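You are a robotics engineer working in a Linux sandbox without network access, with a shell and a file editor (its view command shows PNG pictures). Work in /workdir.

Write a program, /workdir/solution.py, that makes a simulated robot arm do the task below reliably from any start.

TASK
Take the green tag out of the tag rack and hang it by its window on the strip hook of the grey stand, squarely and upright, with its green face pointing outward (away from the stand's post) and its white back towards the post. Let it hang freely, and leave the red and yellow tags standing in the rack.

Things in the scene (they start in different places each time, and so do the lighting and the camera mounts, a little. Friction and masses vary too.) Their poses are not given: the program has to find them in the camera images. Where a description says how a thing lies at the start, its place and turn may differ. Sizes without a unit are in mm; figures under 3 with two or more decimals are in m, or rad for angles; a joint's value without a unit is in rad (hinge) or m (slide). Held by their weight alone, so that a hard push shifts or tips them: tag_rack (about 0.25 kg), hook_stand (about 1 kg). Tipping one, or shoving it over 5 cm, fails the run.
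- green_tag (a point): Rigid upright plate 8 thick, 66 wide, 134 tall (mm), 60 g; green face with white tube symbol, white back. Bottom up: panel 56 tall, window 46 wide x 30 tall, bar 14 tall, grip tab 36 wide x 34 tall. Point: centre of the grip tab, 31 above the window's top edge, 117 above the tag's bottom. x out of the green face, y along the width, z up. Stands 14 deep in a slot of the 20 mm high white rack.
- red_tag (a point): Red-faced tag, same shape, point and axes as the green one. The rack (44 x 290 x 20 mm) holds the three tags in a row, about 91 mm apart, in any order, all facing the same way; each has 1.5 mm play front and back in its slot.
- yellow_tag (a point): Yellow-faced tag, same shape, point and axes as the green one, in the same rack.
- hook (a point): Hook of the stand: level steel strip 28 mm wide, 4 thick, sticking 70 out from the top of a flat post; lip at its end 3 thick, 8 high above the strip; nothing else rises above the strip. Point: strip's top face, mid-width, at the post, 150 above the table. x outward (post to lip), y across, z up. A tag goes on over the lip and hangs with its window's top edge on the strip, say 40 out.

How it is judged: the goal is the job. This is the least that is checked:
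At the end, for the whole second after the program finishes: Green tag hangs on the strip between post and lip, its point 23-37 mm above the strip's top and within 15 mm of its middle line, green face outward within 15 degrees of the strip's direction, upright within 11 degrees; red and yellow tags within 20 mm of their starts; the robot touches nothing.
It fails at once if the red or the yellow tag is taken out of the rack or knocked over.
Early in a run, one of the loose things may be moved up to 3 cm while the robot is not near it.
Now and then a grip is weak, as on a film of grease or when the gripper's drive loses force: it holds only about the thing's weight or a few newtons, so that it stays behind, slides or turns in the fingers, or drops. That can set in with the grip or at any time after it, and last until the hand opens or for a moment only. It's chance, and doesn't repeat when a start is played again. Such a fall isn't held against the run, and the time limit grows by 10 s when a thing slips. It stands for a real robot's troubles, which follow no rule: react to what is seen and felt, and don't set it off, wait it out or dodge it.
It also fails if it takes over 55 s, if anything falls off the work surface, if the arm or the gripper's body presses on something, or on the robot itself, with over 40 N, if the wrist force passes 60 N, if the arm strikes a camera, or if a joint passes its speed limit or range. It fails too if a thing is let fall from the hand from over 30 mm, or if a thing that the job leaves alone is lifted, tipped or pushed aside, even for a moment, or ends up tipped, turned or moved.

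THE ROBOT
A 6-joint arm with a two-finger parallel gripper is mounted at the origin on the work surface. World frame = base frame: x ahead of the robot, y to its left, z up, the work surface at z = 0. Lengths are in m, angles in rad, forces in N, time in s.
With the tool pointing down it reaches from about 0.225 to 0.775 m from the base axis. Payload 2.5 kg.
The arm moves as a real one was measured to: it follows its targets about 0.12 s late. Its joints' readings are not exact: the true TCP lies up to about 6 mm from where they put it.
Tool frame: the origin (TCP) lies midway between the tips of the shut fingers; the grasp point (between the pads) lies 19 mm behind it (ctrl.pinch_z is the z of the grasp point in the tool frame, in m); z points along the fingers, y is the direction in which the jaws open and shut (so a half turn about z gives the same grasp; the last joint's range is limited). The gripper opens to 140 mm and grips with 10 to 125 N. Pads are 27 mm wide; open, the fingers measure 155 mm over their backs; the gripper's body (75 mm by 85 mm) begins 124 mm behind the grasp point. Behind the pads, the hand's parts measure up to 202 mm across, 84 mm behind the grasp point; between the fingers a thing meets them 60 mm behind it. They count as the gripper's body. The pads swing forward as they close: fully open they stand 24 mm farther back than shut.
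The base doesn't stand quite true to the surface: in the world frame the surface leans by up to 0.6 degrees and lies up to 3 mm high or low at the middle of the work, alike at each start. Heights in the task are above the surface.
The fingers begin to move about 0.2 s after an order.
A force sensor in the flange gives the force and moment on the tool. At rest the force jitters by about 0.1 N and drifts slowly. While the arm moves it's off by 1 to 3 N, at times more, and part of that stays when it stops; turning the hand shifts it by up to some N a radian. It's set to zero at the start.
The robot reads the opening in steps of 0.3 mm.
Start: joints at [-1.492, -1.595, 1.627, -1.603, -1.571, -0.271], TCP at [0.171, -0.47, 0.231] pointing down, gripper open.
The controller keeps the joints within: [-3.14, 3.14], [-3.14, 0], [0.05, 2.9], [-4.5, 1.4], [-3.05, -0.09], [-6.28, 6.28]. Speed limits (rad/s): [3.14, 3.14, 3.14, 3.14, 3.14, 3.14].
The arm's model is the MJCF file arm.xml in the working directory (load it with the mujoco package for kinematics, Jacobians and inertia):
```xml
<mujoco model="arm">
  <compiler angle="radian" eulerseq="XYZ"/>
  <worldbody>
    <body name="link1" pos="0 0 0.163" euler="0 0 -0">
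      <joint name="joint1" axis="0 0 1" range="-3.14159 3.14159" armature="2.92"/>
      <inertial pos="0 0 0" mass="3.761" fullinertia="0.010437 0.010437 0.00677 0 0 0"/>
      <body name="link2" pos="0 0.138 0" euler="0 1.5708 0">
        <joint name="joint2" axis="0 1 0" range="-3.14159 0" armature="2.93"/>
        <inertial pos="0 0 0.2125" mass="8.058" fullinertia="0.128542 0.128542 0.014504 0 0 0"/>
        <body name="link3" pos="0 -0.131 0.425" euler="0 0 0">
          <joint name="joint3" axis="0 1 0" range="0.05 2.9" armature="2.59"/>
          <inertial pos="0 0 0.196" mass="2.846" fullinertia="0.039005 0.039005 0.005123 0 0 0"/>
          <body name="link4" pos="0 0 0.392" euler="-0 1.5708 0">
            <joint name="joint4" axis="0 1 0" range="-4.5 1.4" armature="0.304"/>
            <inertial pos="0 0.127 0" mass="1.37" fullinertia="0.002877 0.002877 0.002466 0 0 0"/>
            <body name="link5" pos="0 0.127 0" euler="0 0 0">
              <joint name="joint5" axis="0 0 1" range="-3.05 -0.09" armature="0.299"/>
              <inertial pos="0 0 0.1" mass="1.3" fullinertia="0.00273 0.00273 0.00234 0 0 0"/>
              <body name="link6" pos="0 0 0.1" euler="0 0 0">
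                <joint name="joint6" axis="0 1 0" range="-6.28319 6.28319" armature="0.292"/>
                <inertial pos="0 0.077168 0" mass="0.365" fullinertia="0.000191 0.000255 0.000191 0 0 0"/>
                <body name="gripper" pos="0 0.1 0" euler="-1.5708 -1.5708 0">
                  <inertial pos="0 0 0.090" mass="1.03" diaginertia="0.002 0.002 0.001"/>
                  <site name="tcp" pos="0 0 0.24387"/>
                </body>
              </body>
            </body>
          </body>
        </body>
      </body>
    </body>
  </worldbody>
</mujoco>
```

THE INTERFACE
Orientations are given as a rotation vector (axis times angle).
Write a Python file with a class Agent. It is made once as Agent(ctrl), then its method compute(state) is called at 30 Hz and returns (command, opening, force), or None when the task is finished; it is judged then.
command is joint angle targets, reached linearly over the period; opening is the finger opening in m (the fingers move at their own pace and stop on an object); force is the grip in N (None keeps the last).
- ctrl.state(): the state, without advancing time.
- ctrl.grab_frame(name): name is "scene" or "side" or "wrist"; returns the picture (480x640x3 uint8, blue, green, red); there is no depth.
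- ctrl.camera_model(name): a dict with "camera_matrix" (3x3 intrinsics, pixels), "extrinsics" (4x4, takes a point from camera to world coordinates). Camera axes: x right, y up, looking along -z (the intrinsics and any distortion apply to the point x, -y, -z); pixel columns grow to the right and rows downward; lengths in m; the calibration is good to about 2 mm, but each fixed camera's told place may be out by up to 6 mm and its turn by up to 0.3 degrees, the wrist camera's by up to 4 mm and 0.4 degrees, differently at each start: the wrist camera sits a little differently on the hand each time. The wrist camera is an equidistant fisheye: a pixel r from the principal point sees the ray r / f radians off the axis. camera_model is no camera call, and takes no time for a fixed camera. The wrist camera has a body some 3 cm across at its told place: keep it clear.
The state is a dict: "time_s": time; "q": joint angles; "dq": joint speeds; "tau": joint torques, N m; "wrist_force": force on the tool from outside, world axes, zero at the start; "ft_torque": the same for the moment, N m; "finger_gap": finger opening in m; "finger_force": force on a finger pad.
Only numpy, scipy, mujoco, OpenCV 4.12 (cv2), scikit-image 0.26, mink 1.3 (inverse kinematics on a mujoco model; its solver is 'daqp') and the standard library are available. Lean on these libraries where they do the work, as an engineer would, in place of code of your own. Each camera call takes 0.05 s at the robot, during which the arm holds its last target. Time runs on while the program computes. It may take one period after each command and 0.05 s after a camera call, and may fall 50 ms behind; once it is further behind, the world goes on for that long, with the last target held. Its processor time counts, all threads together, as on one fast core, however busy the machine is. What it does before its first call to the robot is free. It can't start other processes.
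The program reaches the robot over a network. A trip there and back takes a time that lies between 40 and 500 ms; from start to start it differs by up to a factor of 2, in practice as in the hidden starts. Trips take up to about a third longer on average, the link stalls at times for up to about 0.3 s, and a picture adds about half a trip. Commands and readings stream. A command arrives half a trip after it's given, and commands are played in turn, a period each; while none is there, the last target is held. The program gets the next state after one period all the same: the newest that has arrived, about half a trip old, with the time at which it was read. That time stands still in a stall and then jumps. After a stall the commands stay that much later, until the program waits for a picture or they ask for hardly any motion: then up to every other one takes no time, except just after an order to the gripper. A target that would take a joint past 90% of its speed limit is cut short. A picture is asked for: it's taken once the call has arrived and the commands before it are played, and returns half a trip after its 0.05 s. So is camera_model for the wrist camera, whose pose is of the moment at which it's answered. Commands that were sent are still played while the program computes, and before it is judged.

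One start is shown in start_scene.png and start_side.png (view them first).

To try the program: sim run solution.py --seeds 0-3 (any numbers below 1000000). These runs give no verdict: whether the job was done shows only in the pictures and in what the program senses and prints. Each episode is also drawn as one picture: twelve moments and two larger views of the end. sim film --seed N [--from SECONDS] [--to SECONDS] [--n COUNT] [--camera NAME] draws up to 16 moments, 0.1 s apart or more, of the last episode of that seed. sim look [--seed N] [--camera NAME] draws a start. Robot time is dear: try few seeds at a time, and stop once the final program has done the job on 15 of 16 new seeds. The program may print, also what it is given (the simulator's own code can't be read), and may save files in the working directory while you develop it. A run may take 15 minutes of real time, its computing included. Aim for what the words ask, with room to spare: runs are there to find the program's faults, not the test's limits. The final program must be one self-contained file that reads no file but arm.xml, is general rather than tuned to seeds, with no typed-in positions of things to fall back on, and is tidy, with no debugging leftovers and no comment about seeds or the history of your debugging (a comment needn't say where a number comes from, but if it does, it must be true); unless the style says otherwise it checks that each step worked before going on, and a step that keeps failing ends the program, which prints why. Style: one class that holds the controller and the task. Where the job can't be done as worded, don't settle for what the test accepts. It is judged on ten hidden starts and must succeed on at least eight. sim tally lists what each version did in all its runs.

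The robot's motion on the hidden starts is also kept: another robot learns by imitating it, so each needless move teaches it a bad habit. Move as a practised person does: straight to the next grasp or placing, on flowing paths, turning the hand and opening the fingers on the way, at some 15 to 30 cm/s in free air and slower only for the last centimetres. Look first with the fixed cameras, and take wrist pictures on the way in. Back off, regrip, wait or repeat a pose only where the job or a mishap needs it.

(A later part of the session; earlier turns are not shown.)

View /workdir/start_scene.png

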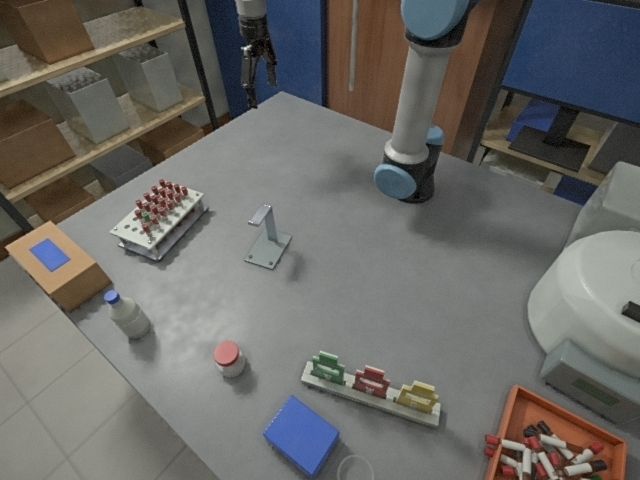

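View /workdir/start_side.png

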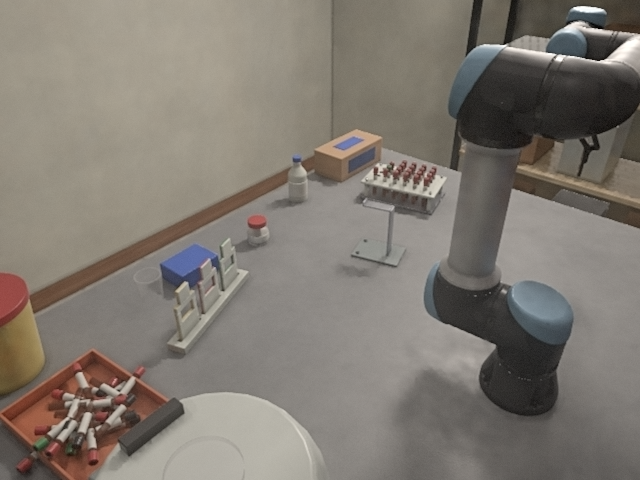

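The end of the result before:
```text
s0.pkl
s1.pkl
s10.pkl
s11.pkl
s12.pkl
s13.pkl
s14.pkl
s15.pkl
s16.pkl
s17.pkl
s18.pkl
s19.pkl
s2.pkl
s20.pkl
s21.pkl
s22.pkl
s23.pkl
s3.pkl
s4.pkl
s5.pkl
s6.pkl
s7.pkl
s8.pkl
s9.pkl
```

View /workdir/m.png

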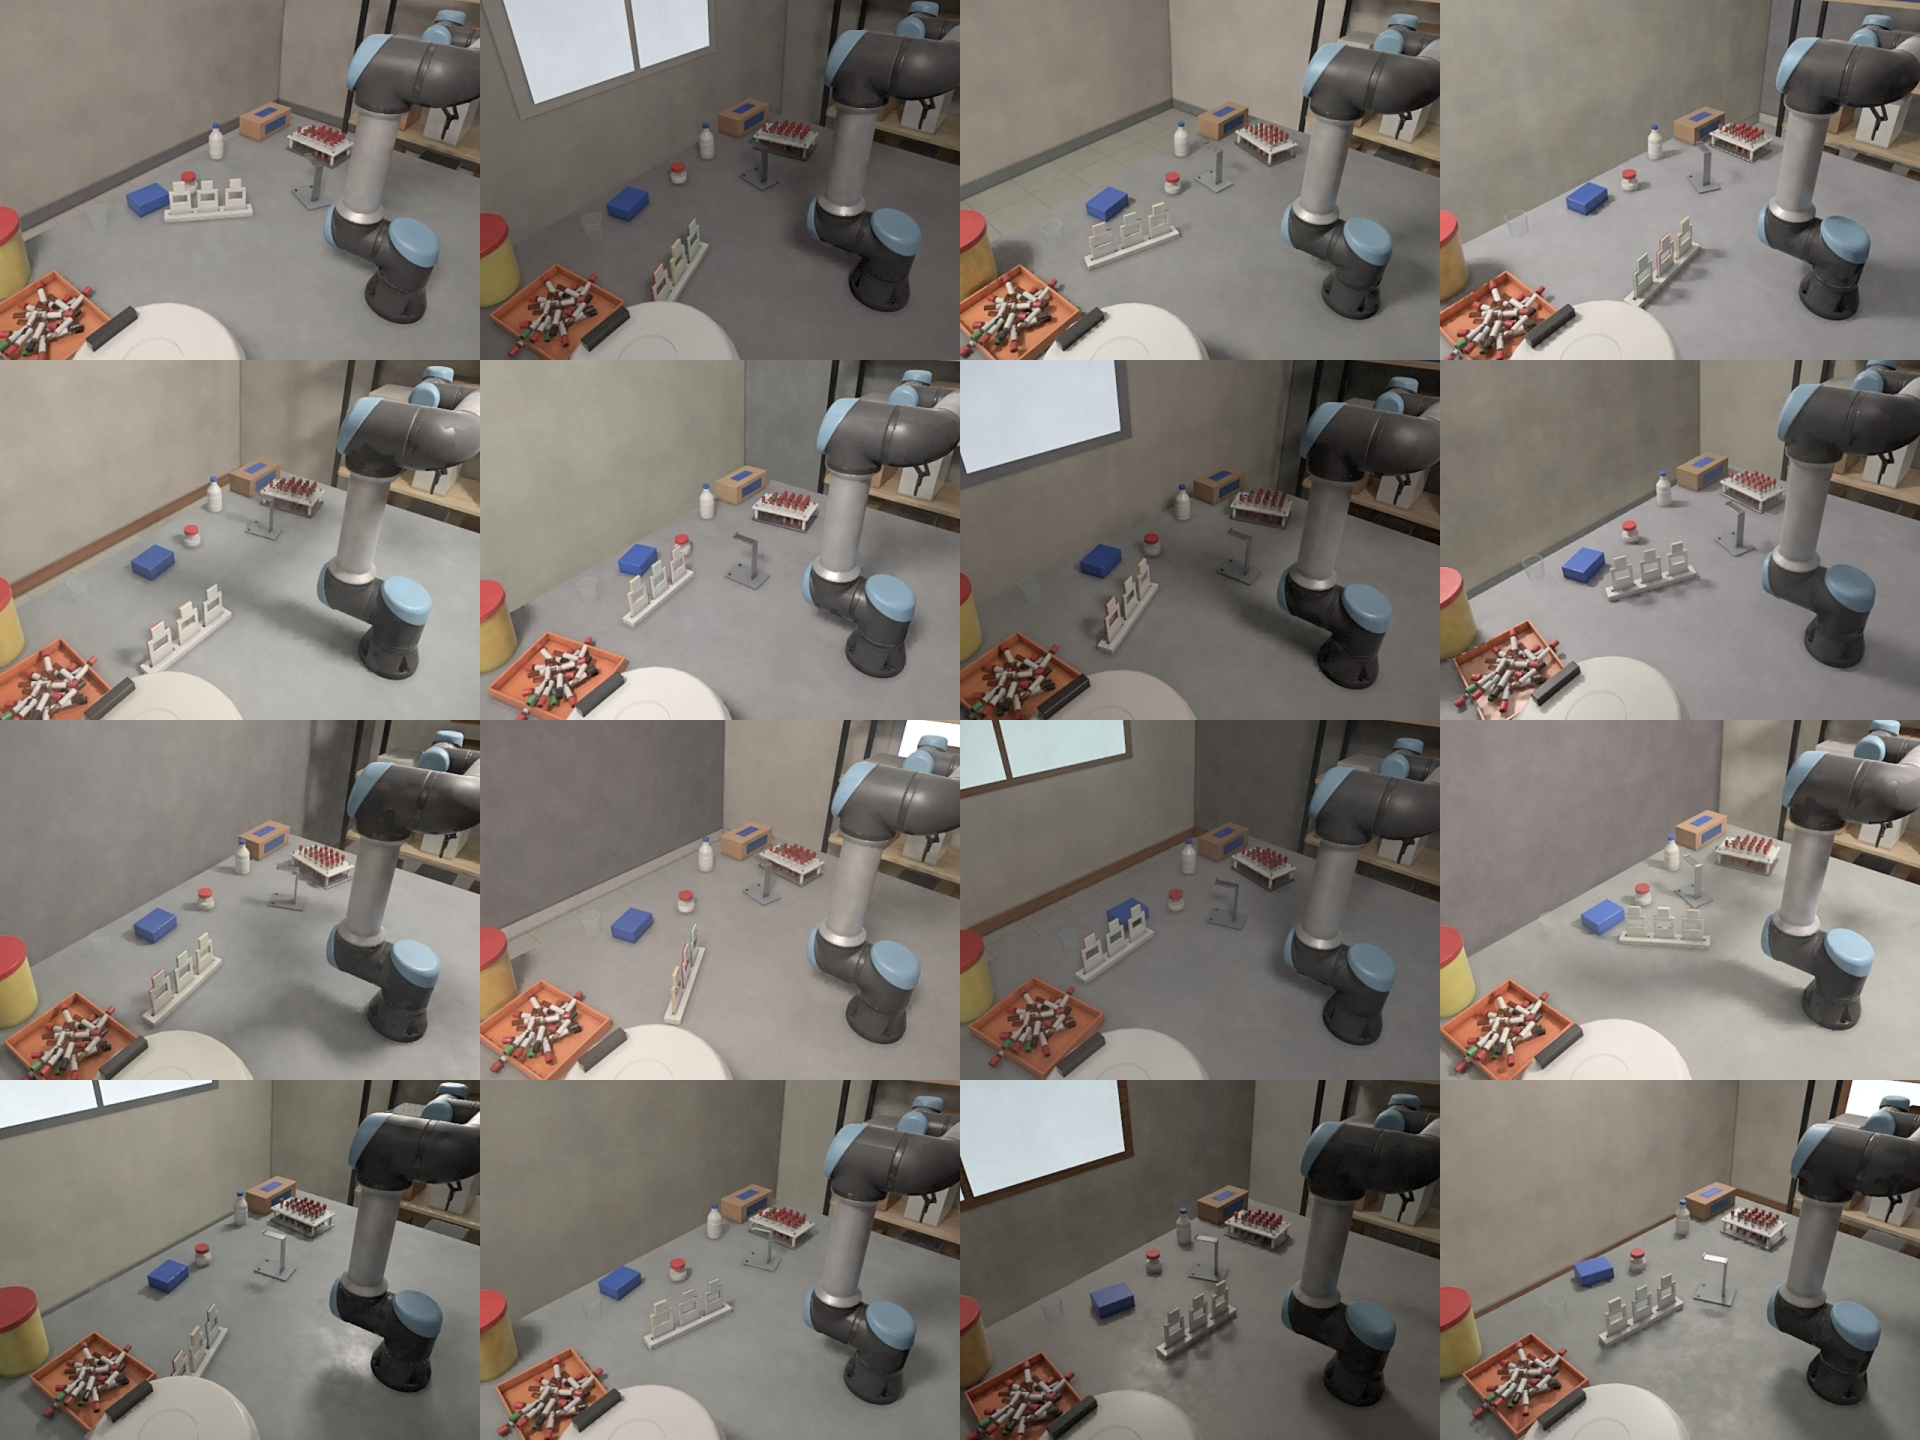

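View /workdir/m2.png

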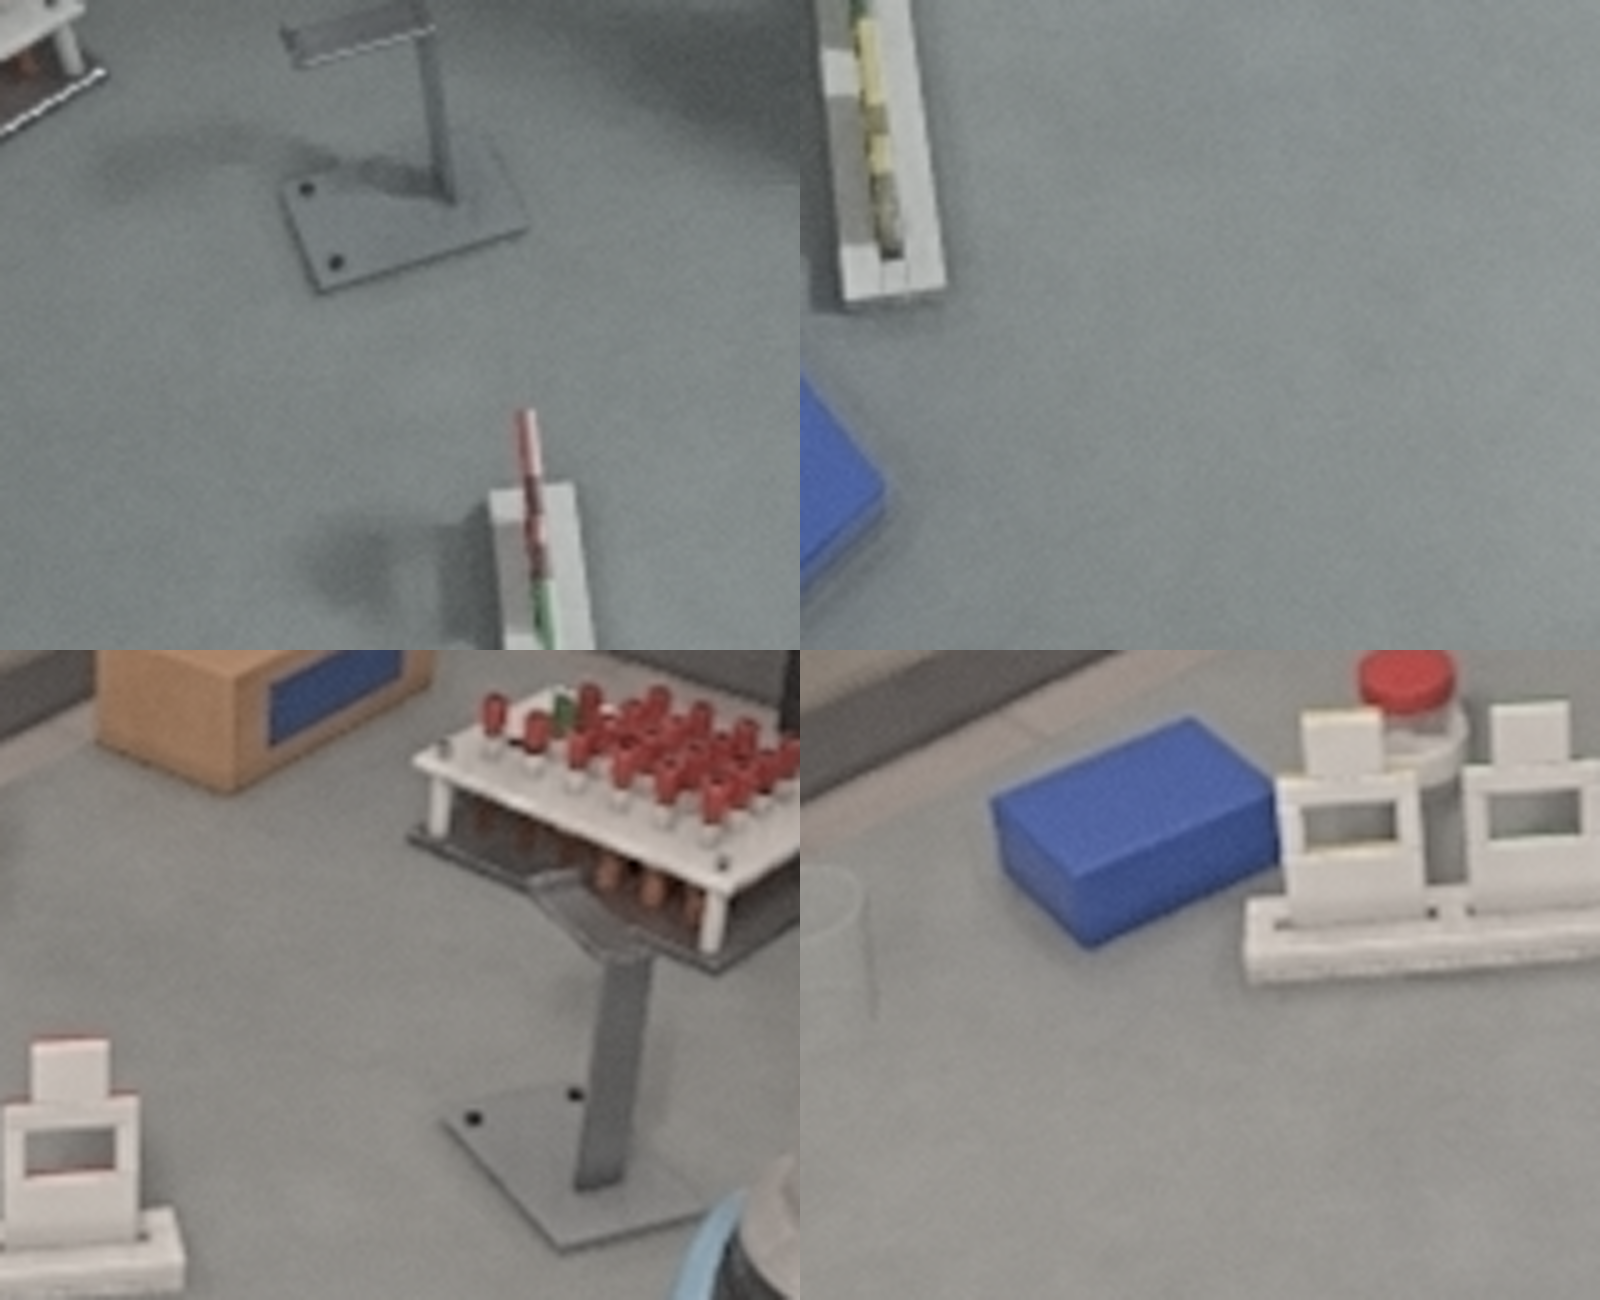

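```bash
cd /workdir; cat > t.py <<'E'
import cv2,numpy as np,pickle
np.set_printoptions(precision=4,suppress=True)
o=pickle.load(open('d/s0.pkl','rb'))
def bp(n,p,z):
    m=o[n][1];K=m['camera_matrix'];T=m['extrinsics']
    u,v=(190+(p[0]-2)/5,170+(p[1]-2)/5) if n=='scene' else (300+(p[0]-2)/5,160+(p[1]-652)/5)
    d=T[:3,:3]@[(u-K[0,2])/K[0,0],-(v-K[1,2])/K[0,0],-1];return T[:3,3]+d*(z-T[2,3])/d[2]
a=bp('scene',(322,287),.006);b=bp('scene',(530,225),.006);c=bp('scene',(280,185),.006)
x=(a-b)/np.linalg.norm(a-b);R=np.array([x,np.cross([0,0,1],x),[0,0,1]]);O=(a+c)/2;O[2]=0;print(O,x)
for n,p,z in [('scene',p,.006) for p in [(280,185),(322,287),(530,225),(485,130),(307,189),(336,262),(455,203),(440,205)]]+[('scene',p,.15) for p in [(285,35),(302,62),(435,25)]]+[('side',p,.006) for p in [(440,1113),(562,1241),(473,1117),(575,1095),(577,1190),(622,1183)]]+[('side',p,.15) for p in [(608,958),(652,948),(530,890)]]:
    print(n,p,1000*R@(bp(n,p,z)-O))
import mujoco
m=mujoco.MjModel.from_xml_path('arm.xml');d=mujoco.MjData(m);d.qpos[:]=o['st']['q'];mujoco.mj_kinematics(m,d)
T=np.eye(4);T[:3,:3]=d.site_xmat[0].reshape(3,3);T[:3,3]=d.site_xpos[0];print(T);print(np.linalg.inv(T)@o['wrist'][1]['extrinsics'])
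E
python t.py
```

```text
[ 0.4618 -0.2746  0.    ] [ 0.8897 -0.4566  0.    ]
scene (280, 185) [  0.4276 -44.3862   6.    ]
scene (322, 287) [-0.4276 44.3862  6.    ]
scene (530, 225) [-130.3167   44.3862    6.    ]
scene (485, 130) [-131.9519  -42.0004    6.    ]
scene (307, 189) [-13.9796 -34.9138   6.    ]
scene (336, 262) [-13.5461  28.7967   6.    ]
scene (455, 203) [-94.2139  10.2476   6.    ]
scene (440, 205) [-85.2216   8.3829   6.    ]
scene (285, 35) [-15.9758 -10.9714 150.    ]
scene (302, 62) [-18.6627  13.0646 150.    ]
scene (435, 25) [-93.8176  11.8068 150.    ]
side (440, 1113) [-6.6745 55.5626  6.    ]
side (562, 1241) [-130.1751   51.2977    6.    ]
side (473, 1117) [-16.4179  40.4913   6.    ]
side (575, 1095) [-17.5497 -22.7107   6.    ]
side (577, 1190) [-94.8201  21.636    6.    ]
side (622, 1183) [-97.8466  -3.8047   6.    ]
side (608, 958) [-97.2352  24.3155 150.    ]
side (652, 948) [-96.6012  -1.2952 150.    ]
side (530, 890) [-24.8071  26.9115 150.    ]
[[ 0.3427 -0.9394 -0.      0.1714]
 [-0.9394 -0.3427  0.     -0.4697]
 [-0.      0.     -1.      0.2312]
 [ 0.      0.      0.      1.    ]]
[[-0.0003  0.9714  0.2376  0.0787]
 [ 1.      0.0002  0.0006  0.0179]
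 [ 0.0006  0.2376 -0.9714 -0.2226]
 [ 0.      0.      0.      1.    ]]
```

```bash
cd /workdir; cat > vis.py <<'E'
import itertools
from types import SimpleNamespace
import cv2, numpy as np
from scipy.spatial.transform import Rotation
cv2.setNumThreads(1)
MM=1e-3
TAG_BOXES=[(-4,4,-33,33,-117,-61),(-4,4,-33,-23,-61,-31),(-4,4,23,33,-61,-31),(-4,4,-33,33,-31,-17),(-4,4,-18,18,-17,17)]
STAND_BOXES=[(-43,87,-44,44,-150,-144),(-8,0,-14,14,-144,0),(0,70,-14,14,-4,0),(67,70,-14,14,0,8)]
RACK_BOXES=[(-22,22,-145,145,-123,-103)]+[(a,b,c+y,d+y,e,f) for y in (-91,0,91) for a,b,c,d,e,f in TAG_BOXES]
def pose(p=(0,0,0),r=(0,0,0)):
    T=np.eye(4);T[:3,3]=p;T[:3,:3]=Rotation.from_rotvec(r).as_matrix();return T
def apply(T,p): return np.asarray(p)@T[:3,:3].T+T[:3,3]
def yaw_of(T): return np.arctan2(T[1,0],T[0,0])
def shape(boxes,step):
    b=np.array(boxes,float).reshape(-1,3,2)*MM;lo,hi=b[...,0],b[...,1]
    P,D,O=[],[],[]
    for box,ax in itertools.product(b,range(3)):
        u,v=(ax+1)%3,(ax+2)%3
        n=round((box[ax,1]-box[ax,0])/step)
        if not n: continue
        around=np.zeros((4,3));around[:,[u,v]]=list(itertools.product((-1,1),repeat=2))
        for i,j in itertools.product(box[u],box[v]):
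            p=np.zeros((n,3));p[:,u],p[:,v]=i,j;p[:,ax]=np.interp((np.arange(n)+.5)/n,(0,1),box[ax])
            q=(p[:,None]+1e-4*around)[:,:,None]
            solid=((q>lo)&(q<hi)).all(-1).any(-1)
            k=solid.sum(1)%2==1
            P+=list(p[k]);D+=[np.eye(3)[ax]]*k.sum();O+=list(-(solid[k]@around))
    return SimpleNamespace(lo=lo,hi=hi,pts=np.array(P),dirs=np.array(D),out=np.array(O))
def view(img,K,T,fish=False):
    return SimpleNamespace(img=img,log=np.log(img.astype(np.float32)+20),K=K,T=T,fish=fish)
def project(v,p):
    c=(p-v.T[:3,3])@v.T[:3,:3]*(1,-1,-1)
    if v.fish:
        r=np.hypot(c[...,0],c[...,1])+1e-9;s=np.arctan2(r,c[...,2])/r
    else: s=1/c[...,2]
    return c[...,:2]*s[...,None]*v.K[0,0]+v.K[:2,2]
def sample(img,px):
    return cv2.remap(img,px.astype(np.float32),None,cv2.INTER_LINEAR,borderMode=cv2.BORDER_REPLICATE)
def hidden(v,p,sh,T):
    Ti=np.linalg.inv(T);p=apply(Ti,p);d=apply(Ti,v.T[:3,3])-p+1e-12
    a=(sh.lo[:,None]+5e-5-p)/d;b=(sh.hi[:,None]-5e-5-p)/d
    return (np.maximum(np.minimum(a,b).max(-1),0)<np.maximum(a,b).min(-1)).any(0)
def sweep(v,sh,T0,lo,hi,yaws,cell,every=2):
    """score[yaw,ix,iy]"""
    p=sh.pts@T0[:3,:3].T;d=sh.dirs@T0[:3,:3].T
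    k=(abs(d[:,2])<.1)&(sh.out@T0[2,:3]>0)
    p,d=p[k][::every],d[k][::every];sign=abs(d[:,1])>.5
    pad=int(np.hypot(p[:,0],p[:,1]).max()/cell)+2
    n=np.round((np.array(hi)-lo)/cell).astype(int)+1
    ax=[lo[i]+((np.arange(2*(n[i]+2*pad))-.5)/2-pad)*cell for i in (0,1)]
    score=np.zeros((len(yaws),*n),np.float32)
    lv=np.round(p[:,2],4)
    for z in np.unique(lv):
        g=np.stack(np.broadcast_arrays(ax[0][:,None],ax[1],z+T0[2,3]),-1)
        top=cv2.GaussianBlur(sample(v.log,project(v,g)),(0,0),.7)
        gx=cv2.Sobel(top,-1,0,1,scale=1/8);gy=cv2.Sobel(top,-1,1,0,scale=1/8)
        w=np.ones((1,3),np.float32)/3
        xx,yy,xy=(cv2.transform(a,w) for a in (gx*gx,gy*gy,gx*gy))
        norm=.5*(xx+yy)+cv2.blur(xx+yy,(9,9))+.015**2
        A,B=(cv2.resize(cv2.GaussianBlur(a/norm,(0,0),1.3),None,fx=.5,fy=.5,interpolation=cv2.INTER_AREA) for a in (xx-yy,2*xy))
        for s,y in zip(score,yaws):
            M=A*np.float32(np.cos(2*y))+B*np.float32(np.sin(2*y))
            off=np.round(apply(pose(r=(0,0,y)),p[lv==z])[:,:2]/cell).astype(int)+pad
            for (i,j),sg in zip(off,sign[lv==z]):
                (np.add if sg else np.subtract)(s,M[i:i+n[0],j:j+n[1]],out=s)
    return score/len(p)
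def draw(v,items,c,r=70,S=4):
    c=np.round(project(v,np.array(c))).astype(int)
    M=np.array([[S,0,-S*(c[0]-r)],[0,S,-S*(c[1]-r)]],float)
    im=cv2.warpAffine(v.img,M,(2*r*S,2*r*S),flags=cv2.INTER_CUBIC)
    for sh,T in items:
        p=apply(T,sh.pts);p=p[~hidden(v,p,sh,T)]
        for q in (project(v,p)-c+r)*S: cv2.circle(im,tuple(np.round(q).astype(int).tolist()),1,(255,0,255),-1)
    return im
TAG=shape(TAG_BOXES,.004);STAND=shape(STAND_BOXES,.004);RACK=shape(RACK_BOXES,.008)
E
cat > t.py <<'E'
from vis import *
import pickle,time
np.set_printoptions(precision=3,suppress=True)
ims=[]
for s in range(24):
    o=pickle.load(open(f'd/s{s}.pkl','rb'))
    V=[view(o[n][0],o[n][1]['camera_matrix'],o[n][1]['extrinsics']) for n in ('scene','side')]
    row=[];t=time.process_time();print(s,end=' ')
    for sh,z,yaws in ((STAND,.15,np.radians(np.arange(-180,180,8))),(RACK,.123,np.radians(np.arange(-90,90,3)))):
        lo,hi=np.array([.15,-.55]),(.78,.55)
        S=[sweep(v,sh,pose((0,0,z)),lo,hi,yaws,.004) for v in V]
        J=sum(np.array([cv2.dilate(a,np.ones((3,3))) for a in x]) for x in S)/2
        k,i,j=np.unravel_index(J.argmax(),J.shape);b=J.max();T=pose((*(lo+.004*np.array([i,j])),z),(0,0,yaws[k]))
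        J[max(k-3,0):k+4,max(i-10,0):i+10,max(j-10,0):j+10]=0
        print(T[:2,3],round(np.degrees(yaws[k])),'%.3f %.3f'%(b,J.max()),end=' | ')
        row+=[draw(v,[(sh,T)],T[:3,3]-(0,0,.06),60,2) for v in V]
    print(time.process_time()-t);ims.append(np.hstack(row))
cv2.imwrite('m.png',np.vstack([np.hstack(ims[k:k+2]) for k in range(0,16,2)]))
E
OMP_NUM_THREADS=1 python t.py
```

View /workdir/m.png

```text
0 [ 0.382 -0.23 ] -28 0.277 0.198 | [0.61  0.078] -42 0.295 0.197 | 0.529620853
1 [ 0.53  -0.234] -12 0.295 0.234 | [0.438 0.306] 15 0.303 0.215 | 0.47680352300000006
2 [ 0.602 -0.182] -4 0.302 0.278 | [0.582 0.262] -21 0.361 0.220 | 0.4612630580000001
3 [ 0.574 -0.226] -28 0.335 0.248 | [0.386 0.218] 3 0.326 0.231 | 0.4649516490000001
4 [ 0.582 -0.286] 12 0.295 0.250 | [0.434 0.294] -3 0.321 0.195 | 0.45590626599999995
5 [ 0.446 -0.066] 4 0.371 0.270 | [0.622 0.194] 6 0.361 0.220 | 0.448739303
6 [ 0.426 -0.142] 12 0.304 0.241 | [0.562 0.254] 21 0.313 0.201 | 0.46588871900000006
7 [ 0.442 -0.214] -20 0.331 0.257 | [0.538 0.13 ] -27 0.317 0.212 | 0.47447847300000046
8 [ 0.514 -0.278] 20 0.275 0.252 | [0.51  0.282] 6 0.325 0.210 | 0.48140231400000033
9 [ 0.558 -0.274] -12 0.244 0.205 | [0.462 0.25 ] 30 0.347 0.232 | 0.4781754930000002
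10 [ 0.502 -0.138] 20 0.311 0.215 | [0.67  0.254] 3 0.296 0.193 | 0.481159785
11 [ 0.59 -0.17] -12 0.341 0.264 | [0.522 0.09 ] -54 0.339 0.238 | 0.4843986859999996
12 [ 0.51  -0.154] 12 0.398 0.283 | [0.418 0.346] 18 0.297 0.224 | 0.4945905889999995
13 [ 0.534 -0.278] 20 0.293 0.222 | [0.514 0.174] -15 0.324 0.204 | 0.4789945050000002
14 [ 0.586 -0.146] 20 0.317 0.255 | [0.434 0.122] -6 0.306 0.178 | 0.4828796769999997
15 [ 0.438 -0.078] 28 0.340 0.257 | [0.542 0.194] -9 0.305 0.192 | 0.4932726780000003
16 [ 0.482 -0.238] 28 0.299 0.254 | [0.526 0.254] 12 0.350 0.225 | 0.4875859070000006
17 [ 0.498 -0.262] -20 0.334 0.258 | [0.546 0.246] -6 0.329 0.211 | 0.4814581330000003
18 [ 0.59  -0.062] -20 0.335 0.283 | [0.462 0.186] -33 0.304 0.207 | 0.4803321149999995
19 [ 0.466 -0.25 ] -28 0.353 0.290 | [0.55  0.226] -24 0.355 0.222 | 0.4839241859999994
20 [ 0.382 -0.202] -4 0.335 0.263 | [0.438 0.078] -21 0.343 0.204 | 0.47790750399999915
21 [ 0.474 -0.238] -4 0.296 0.237 | [0.554 0.166] -3 0.261 0.177 | 0.48257204699999967
22 [ 0.562 -0.158] -20 0.357 0.302 | [0.594 0.17 ] 21 0.356 0.237 | 0.48485296600000005
23 [ 0.554 -0.254] -28 0.347 0.286 | [0.502 0.33 ] -15 0.351 0.198 | 0.4850273860000005
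```

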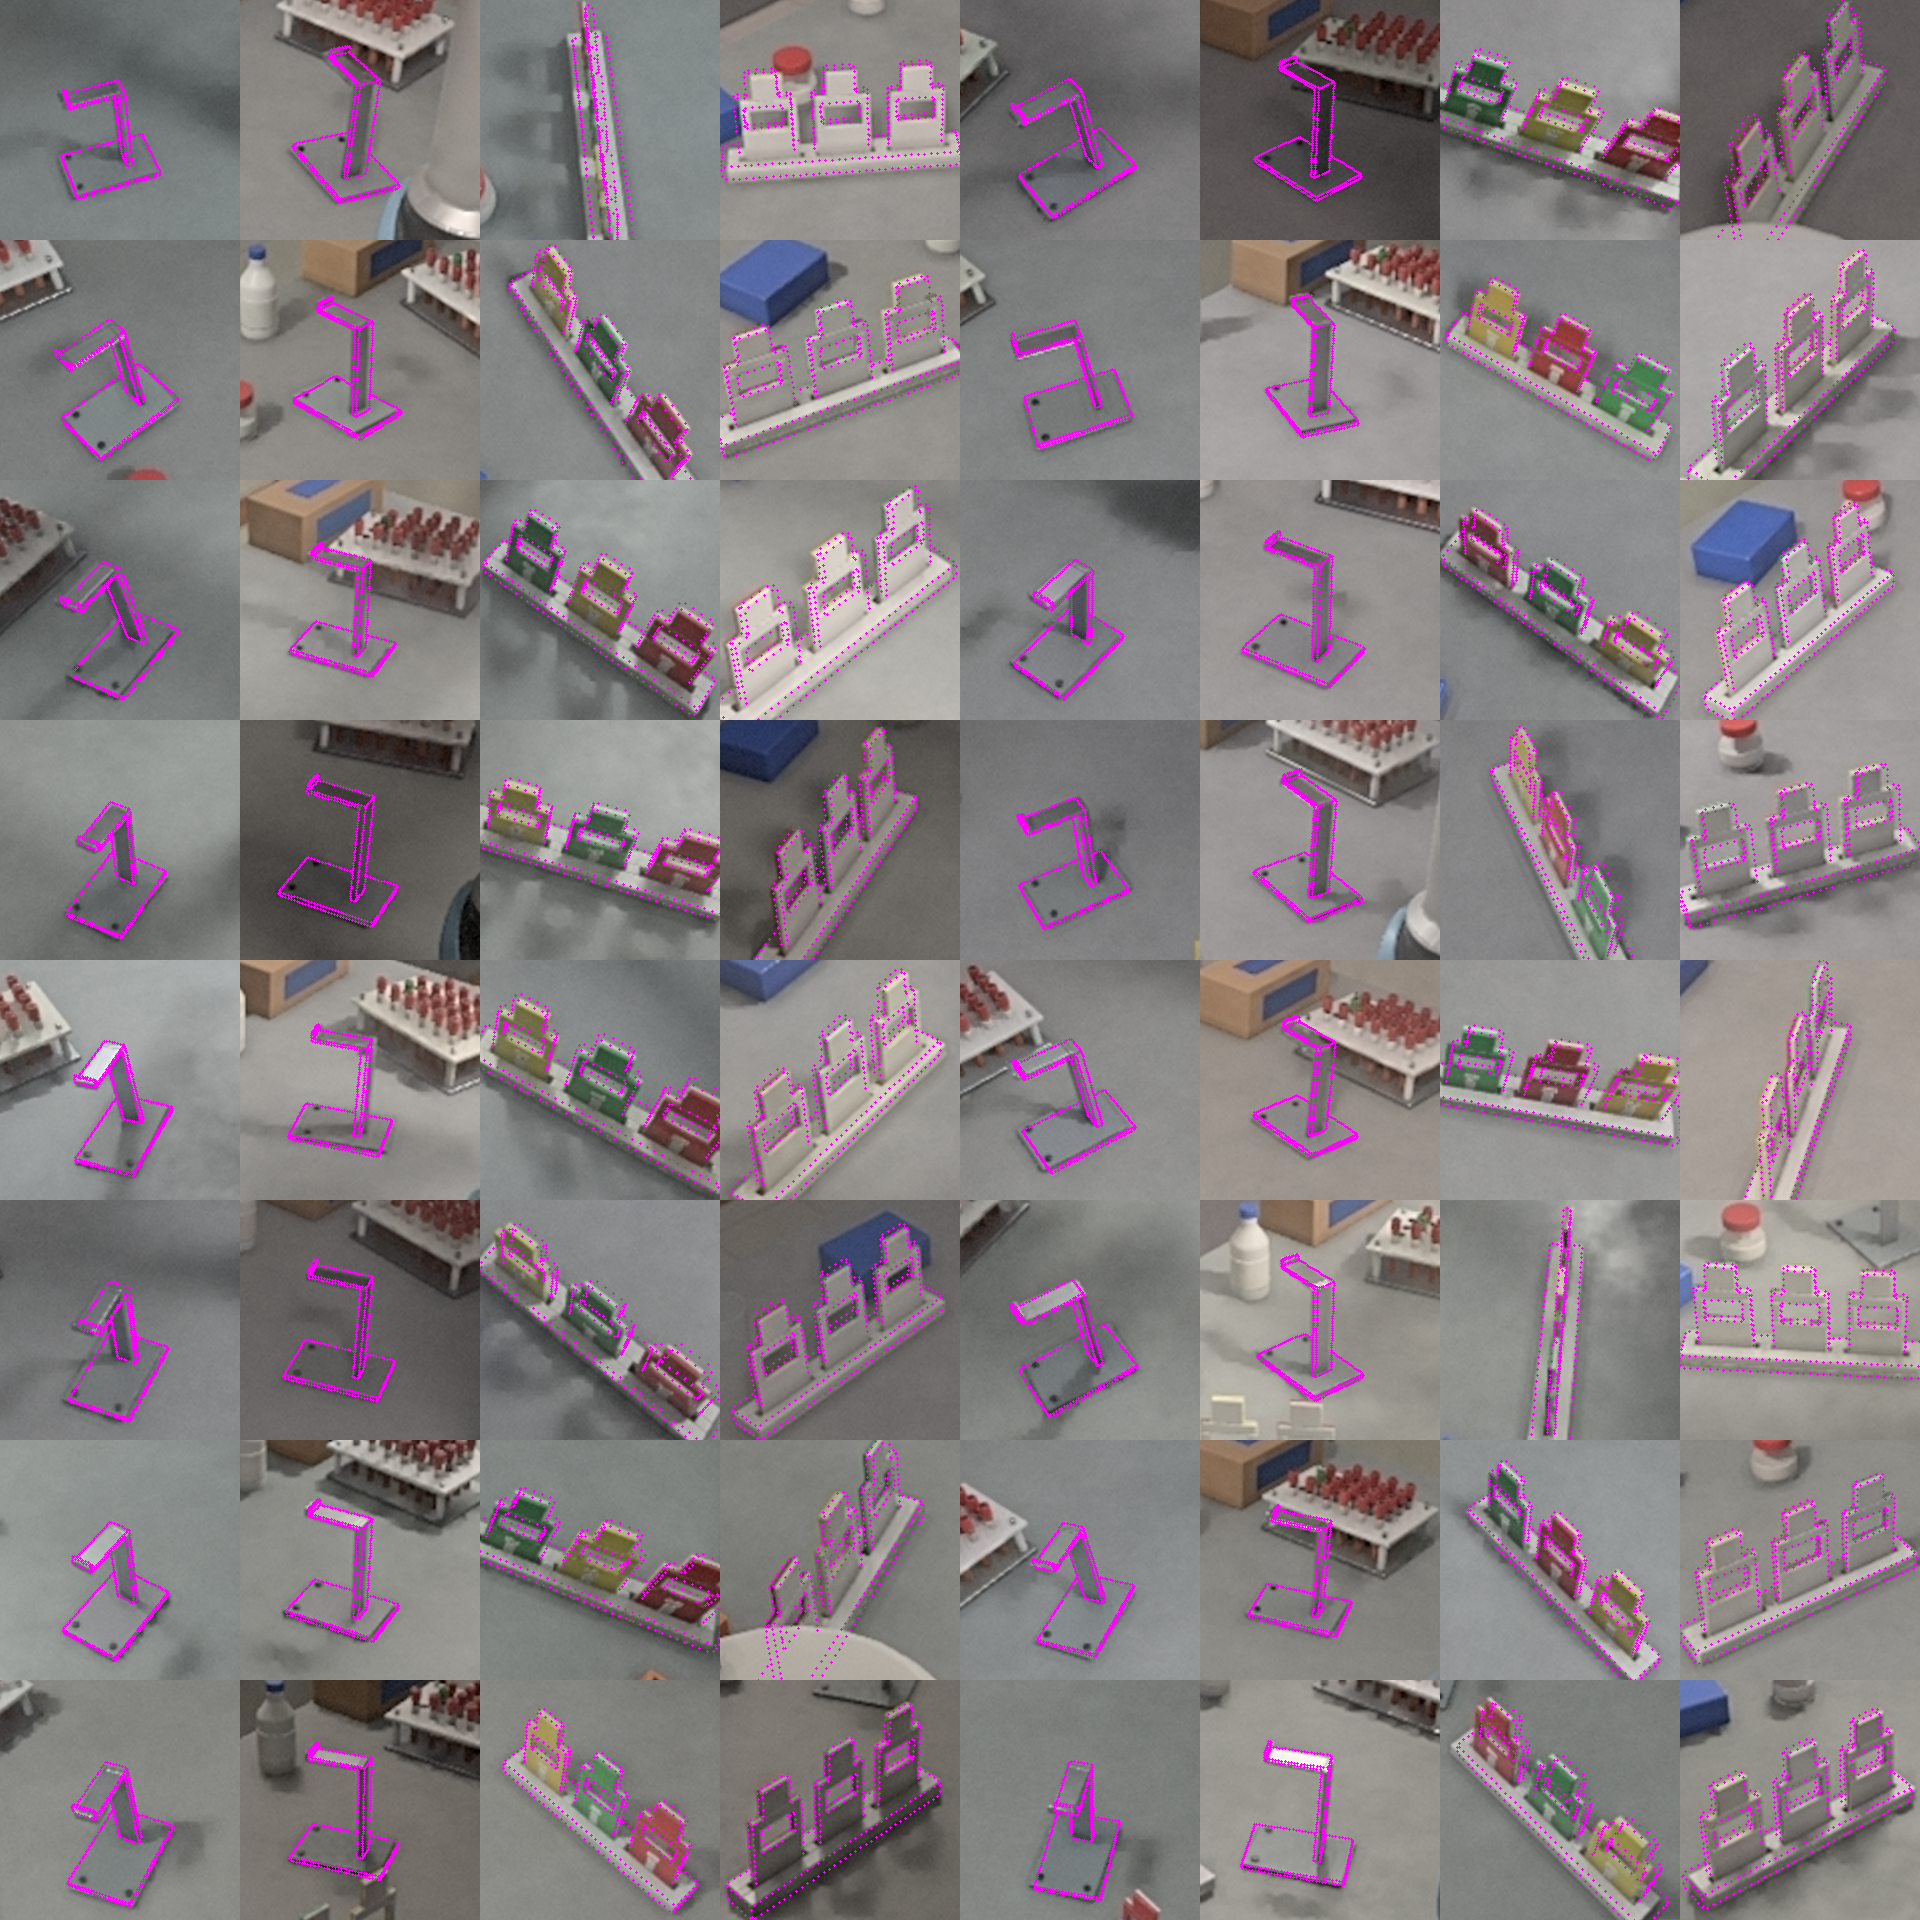

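```bash
cd /workdir; cat >> vis.py <<'E'
def match(v,p,d,reach):
    px=project(v,p);t=project(v,p+1e-4*d)-px
    length=np.linalg.norm(t,axis=1)+1e-12;t/=length[:,None];n=t[:,::-1]*(1,-1)
    s=np.arange(-2*reach-1.5,2*reach+1.6,.5)
    line=px[:,None]+s[:,None]*n[:,None]
    prof=sum(sample(v.log,line+k*t[:,None]) for k in (-1.2,0,1.2))/3
    g=np.sqrt(((prof[:,2:]-prof[:,:-2])**2).mean(-1));s=s[2:-2]
    a,b,c=g[:,:-2],g[:,1:-1],g[:,2:]
    merit=((b>=a)&(b>c))*np.sqrt(b)*np.exp(-.5*(s/reach)**2)
    k=merit.argmax(1);i=np.arange(len(p));a,b,c=a[i,k],b[i,k],c[i,k]
    off=s[k]+np.clip(.25*(a-c)/np.minimum(a-2*b+c,-1e-9),-.25,.25)
    inside=((px>3)&(px<(636,476))).all(1)
    size=np.minimum(length/np.percentile(length,75),1)*inside
    return px,n,off,b*b/(b*b+.03**2)*(merit[i,k]>0),size
def fit(views,sh,T,sigma,reaches=(4,3,2,2,1.5,1.5,1,1),block=()):
    sigma=np.array(sigma,float);T0=T;x=np.zeros(6)
    for it,reach in enumerate(reaches):
        P=apply(T,sh.pts);D=sh.dirs@T[:3,:3].T
        if it%4==0: seen=[~np.any([hidden(v,P,*b) for b in ((sh,T),*block)],0) for v in views]
        H=np.eye(6);g=-x;sup=[]
        for v,k in zip(views,seen):
            px,n,off,w,size=match(v,P[k],D[k],reach)
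            moves=[np.broadcast_to(a,P[k].shape) for a in T[:3,:3].T]+[np.cross(a,P[k]-T[:3,3]) for a in T[:3,:3].T]
            J=((project(v,P[k]+1e-5*np.array(moves))-px)*n).sum(-1).T/1e-5*sigma
            sup.append((w*size*np.exp(-.5*off**2)).sum()/(size.sum()+1e-9))
            w=.3*w*size/(1+(2*off/reach)**2)
            H+=J.T@(J*w[:,None]);g=g+J.T@(w*off)
        x+=np.linalg.solve(H,g);T=T0@pose(*(x*sigma).reshape(2,3))
    return T,np.mean(sup)
def chroma(v,p):
    c=sample(v.log,project(v,p)[None])[0];return c-c.mean(1,keepdims=True)
PAINT=np.array([[0,1,-1],[-1,-1,2],[-2,.8,1.2]]);PAINT=PAINT/np.linalg.norm(PAINT,axis=1)[:,None]
def skin():
    P=[]
    for lo,hi in zip(TAG.lo,TAG.hi):
        g=np.mgrid[lo[1]+.003:hi[1]:.004,lo[2]+.003:hi[2]:.004].reshape(2,-1).T
        P+=[(.004,y,z) for y,z in g if z>-.1]
    return np.array(P)
FACE=skin()
def read_rack(V,Ts):
    best=[]
    for flip in (0,np.pi):
        S=np.zeros((3,3))
        for v,T in zip(V,Ts):
            T=T@pose(r=(0,0,flip))
            white=np.median(chroma(v,apply(T,[(x,y,-.103) for x in(-.015,.015) for y in np.linspace(-.14,.14,15)])),0)
            for k,y in enumerate((-.091,0,.091)):
                p=apply(T,np.vstack([FACE,[(.002,u,.017) for u in np.linspace(-.016,.016,40)],[(.002,s*u,-.017) for s in (1,-1) for u in np.linspace(.02,.031,15)]])+(0,y,0))
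                p=p[~hidden(v,p,RACK,T)]
                S[k]+=((chroma(v,p)-white)@PAINT.T).mean(0)
        for perm in itertools.permutations(range(3)): best.append((S[perm,range(3)].sum(),flip,perm[0]))
    return sorted(best)[::-1]
E
cat > t.py <<'E'
from vis import *
import pickle,time
np.set_printoptions(precision=3,suppress=True)
from skimage.feature import peak_local_max
for s in range(24):
    o=pickle.load(open(f'd/s{s}.pkl','rb'))
    V=[view(o[n][0],o[n][1]['camera_matrix'],o[n][1]['extrinsics']) for n in ('scene','side')]
    row=[];t=time.process_time();print(s,end=' ')
    for sh,z,yaws in ((STAND,.15,np.radians(np.arange(-180,180,8))),(RACK,.123,np.radians(np.arange(-90,90,3)))):
        lo,hi=np.array([.15,-.55]),(.78,.55)
        S=[sweep(v,sh,pose((0,0,z)),lo,hi,yaws,.004) for v in V]
        J=sum(np.array([cv2.dilate(a,np.ones((3,3))) for a in x]) for x in S)/2
        R=[]
        for _ in range(4):
            k,i,j=np.unravel_index(J.argmax(),J.shape);T=pose((*(lo+.004*np.array([i,j])),z),(0,0,yaws[k]))
            J[max(k-3,0):k+4,max(i-10,0):i+10,max(j-10,0):j+10]=0
            R.append([fit([v],sh,T,(.01,.01,.001,0,0,.1)) for v in V])
        a,b=R[0][0][0],R[0][1][0]
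        print(np.array([np.mean([f[1] for f in r]) for r in R]),(1000*(a-b)[:3,3]).round(),np.degrees([yaw_of(a),yaw_of(b)]).round(1),end=' | ')
    r=read_rack(V,(a,b));print(np.array(r[0]),'%.2f %.2f'%(max(x[0] for x in r if x[1]!=r[0][1]),max(x[0] for x in r if x[1]==r[0][1] and x[2]!=r[0][2])),round(time.process_time()-t,2))
E
OMP_NUM_THREADS=1 python t.py
```

```text
0 [0.712 0.507 0.496 0.489] [ -2. -12.   0.] [-28.7 -28.5] | [0.721 0.517 0.352 0.458] [  5. -10.   0.] [-41.9 -41.5] | [0.469 0.    1.   ] 0.18 0.19 0.7
1 [0.752 0.584 0.555 0.503] [ 6. -1.  0.] [-12.1 -11.3] | [0.744 0.459 0.576 0.455] [ 9. -5. -0.] [16.8 16.5] | [1.17 0.   0.  ] 0.22 0.57 0.64
2 [0.728 0.504 0.395 0.496] [-7.  4. -0.] [-8.4 -8.7] | [0.748 0.506 0.53  0.482] [-2. -1. -0.] [-20.3 -20. ] | [0.713 0.    1.   ] 0.22 0.25 0.67
3 [0.783 0.512 0.587 0.591] [-3.  7. -0.] [-28.3 -27.4] | [0.812 0.585 0.548 0.452] [ 3. -0. -0.] [4.  3.9] | [1.123 0.    2.   ] 0.24 0.42 0.67
4 [0.713 0.406 0.4   0.54 ] [  2. -10.   0.] [12. 13.] | [0.795 0.579 0.566 0.252] [ 2. -4.  0.] [-3.3 -3.1] | [0.858 0.    0.   ] 0.19 0.36 0.67
5 [0.701 0.486 0.48  0.497] [-0. -9.  0.] [2.5 3.4] | [0.772 0.556 0.518 0.434] [ 5. -8.  0.] [5.4 6.4] | [0.829 0.    1.   ] 0.23 0.26 0.67
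6 [0.743 0.523 0.518 0.635] [ 3. -1. -0.] [7.5 8.6] | [0.795 0.398 0.47  0.456] [ 4. -3. -0.] [21.1 20.7] | [0.899 0.    1.   ] 0.22 0.42 0.65
7 [0.703 0.463 0.433 0.443] [-7. -2.  0.] [-19. -20.] | [0.75  0.531 0.525 0.541] [-0. -4.  0.] [-28.8 -27.8] | [0.737 0.    2.   ] 0.22 0.30 0.64
8 [0.723 0.39  0.519 0.509] [ 6.  8. -0.] [22.8 24.6] | [0.782 0.427 0.568 0.42 ] [11.  3. -0.] [5.9 5.1] | [0.813 0.    1.   ] 0.14 0.35 0.65
9 [0.696 0.506 0.392 0.346] [  3. -13.   0.] [-12.7 -14.8] | [0.77  0.487 0.543 0.518] [  7. -11.  -0.] [30.1 30.3] | [1.04 0.   0.  ] 0.32 0.38 0.64
10 [0.709 0.524 0.367 0.529] [ 8. -7. -0.] [19.6 23.8] | [0.766 0.445 0.492 0.354] [13. -9.  0.] [2.6 2.6] | [0.607 0.    1.   ] 0.20 0.26 0.62
11 [0.724 0.532 0.375 0.395] [-4. -3.  0.] [-16.2 -15.7] | [0.753 0.59  0.541 0.498] [-4. -5. -0.] [-55.3 -55.5] | [0.36 0.   2.  ] 0.12 0.11 0.63
12 [0.729 0.501 0.45  0.444] [-5. -1. -0.] [ 9.9 13. ] | [0.66  0.522 0.421 0.486] [ 5. -4. -0.] [18.9 19.1] | [1.08 0.   0.  ] 0.24 0.46 0.65
13 [0.684 0.499 0.556 0.456] [-1.  2. -0.] [17.2 20.7] | [0.754 0.342 0.521 0.492] [ 5. -0. -0.] [-14.8 -13.6] | [0.808 0.    0.   ] 0.25 0.31 0.65
14 [0.732 0.514 0.377 0.402] [ 1.  4. -0.] [21.9 24.5] | [0.808 0.432 0.564 0.555] [ 1.  1. -0.] [-6. -6.] | [0.891 0.    1.   ] 0.29 0.38 0.63
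15 [0.759 0.528 0.513 0.4  ] [ 6. -4.  0.] [23.9 26.6] | [0.787 0.46  0.549 0.437] [11. -8. -0.] [-9.1 -8.9] | [0.863 0.    1.   ] 0.26 0.34 0.68
16 [0.754 0.53  0.562 0.392] [ 1. 15. -0.] [26.1 28.1] | [0.786 0.503 0.501 0.446] [ 6.  7. -0.] [12.7 12.6] | [1.009 0.    0.   ] 0.22 0.47 0.71
17 [0.731 0.495 0.38  0.364] [ 2.  7. -0.] [-20.8 -20.6] | [0.749 0.463 0.529 0.483] [6. 0. 0.] [-5.5 -6. ] | [0.897 0.    2.   ] 0.24 0.33 0.67
18 [0.678 0.533 0.435 0.432] [ 0. -5.  0.] [-21.6 -20.8] | [0.693 0.476 0.542 0.44 ] [ 8. -5. -0.] [-32.9 -33. ] | [0.674 0.    2.   ] 0.15 0.27 0.64
19 [0.764 0.521 0.492 0.416] [-7. -3. -0.] [-26.6 -25.7] | [0.73  0.517 0.518 0.328] [-1. -6.  0.] [-23.8 -22.7] | [0.743 0.    0.   ] 0.23 0.25 0.64
20 [0.739 0.501 0.424 0.41 ] [-8. -1. -0.] [-2.9 -0.3] | [0.762 0.565 0.52  0.477] [-1. -2. -0.] [-21.7 -21. ] | [0.768 0.    1.   ] 0.21 0.29 0.63
21 [0.74  0.54  0.506 0.535] [ 7. -9.  0.] [-3.5 -3.1] | [0.738 0.407 0.384 0.385] [10. -7.  0.] [-2.9 -3.3] | [0.898 0.    2.   ] 0.27 0.33 0.63
22 [0.708 0.505 0.507 0.358] [-1.  2. -0.] [-17.8 -19. ] | [0.797 0.544 0.558 0.356] [ 4. -0. -0.] [19.6 20.2] | [0.922 0.    1.   ] 0.24 0.34 0.65
23 [0.798 0.558 0.331 0.308] [-1. -1. -0.] [-27.3 -26.9] | [0.799 0.344 0.558 0.39 ] [ 7. -3.  0.] [-15.2 -14.4] | [0.881 0.    2.   ] 0.23 0.29 0.63
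```

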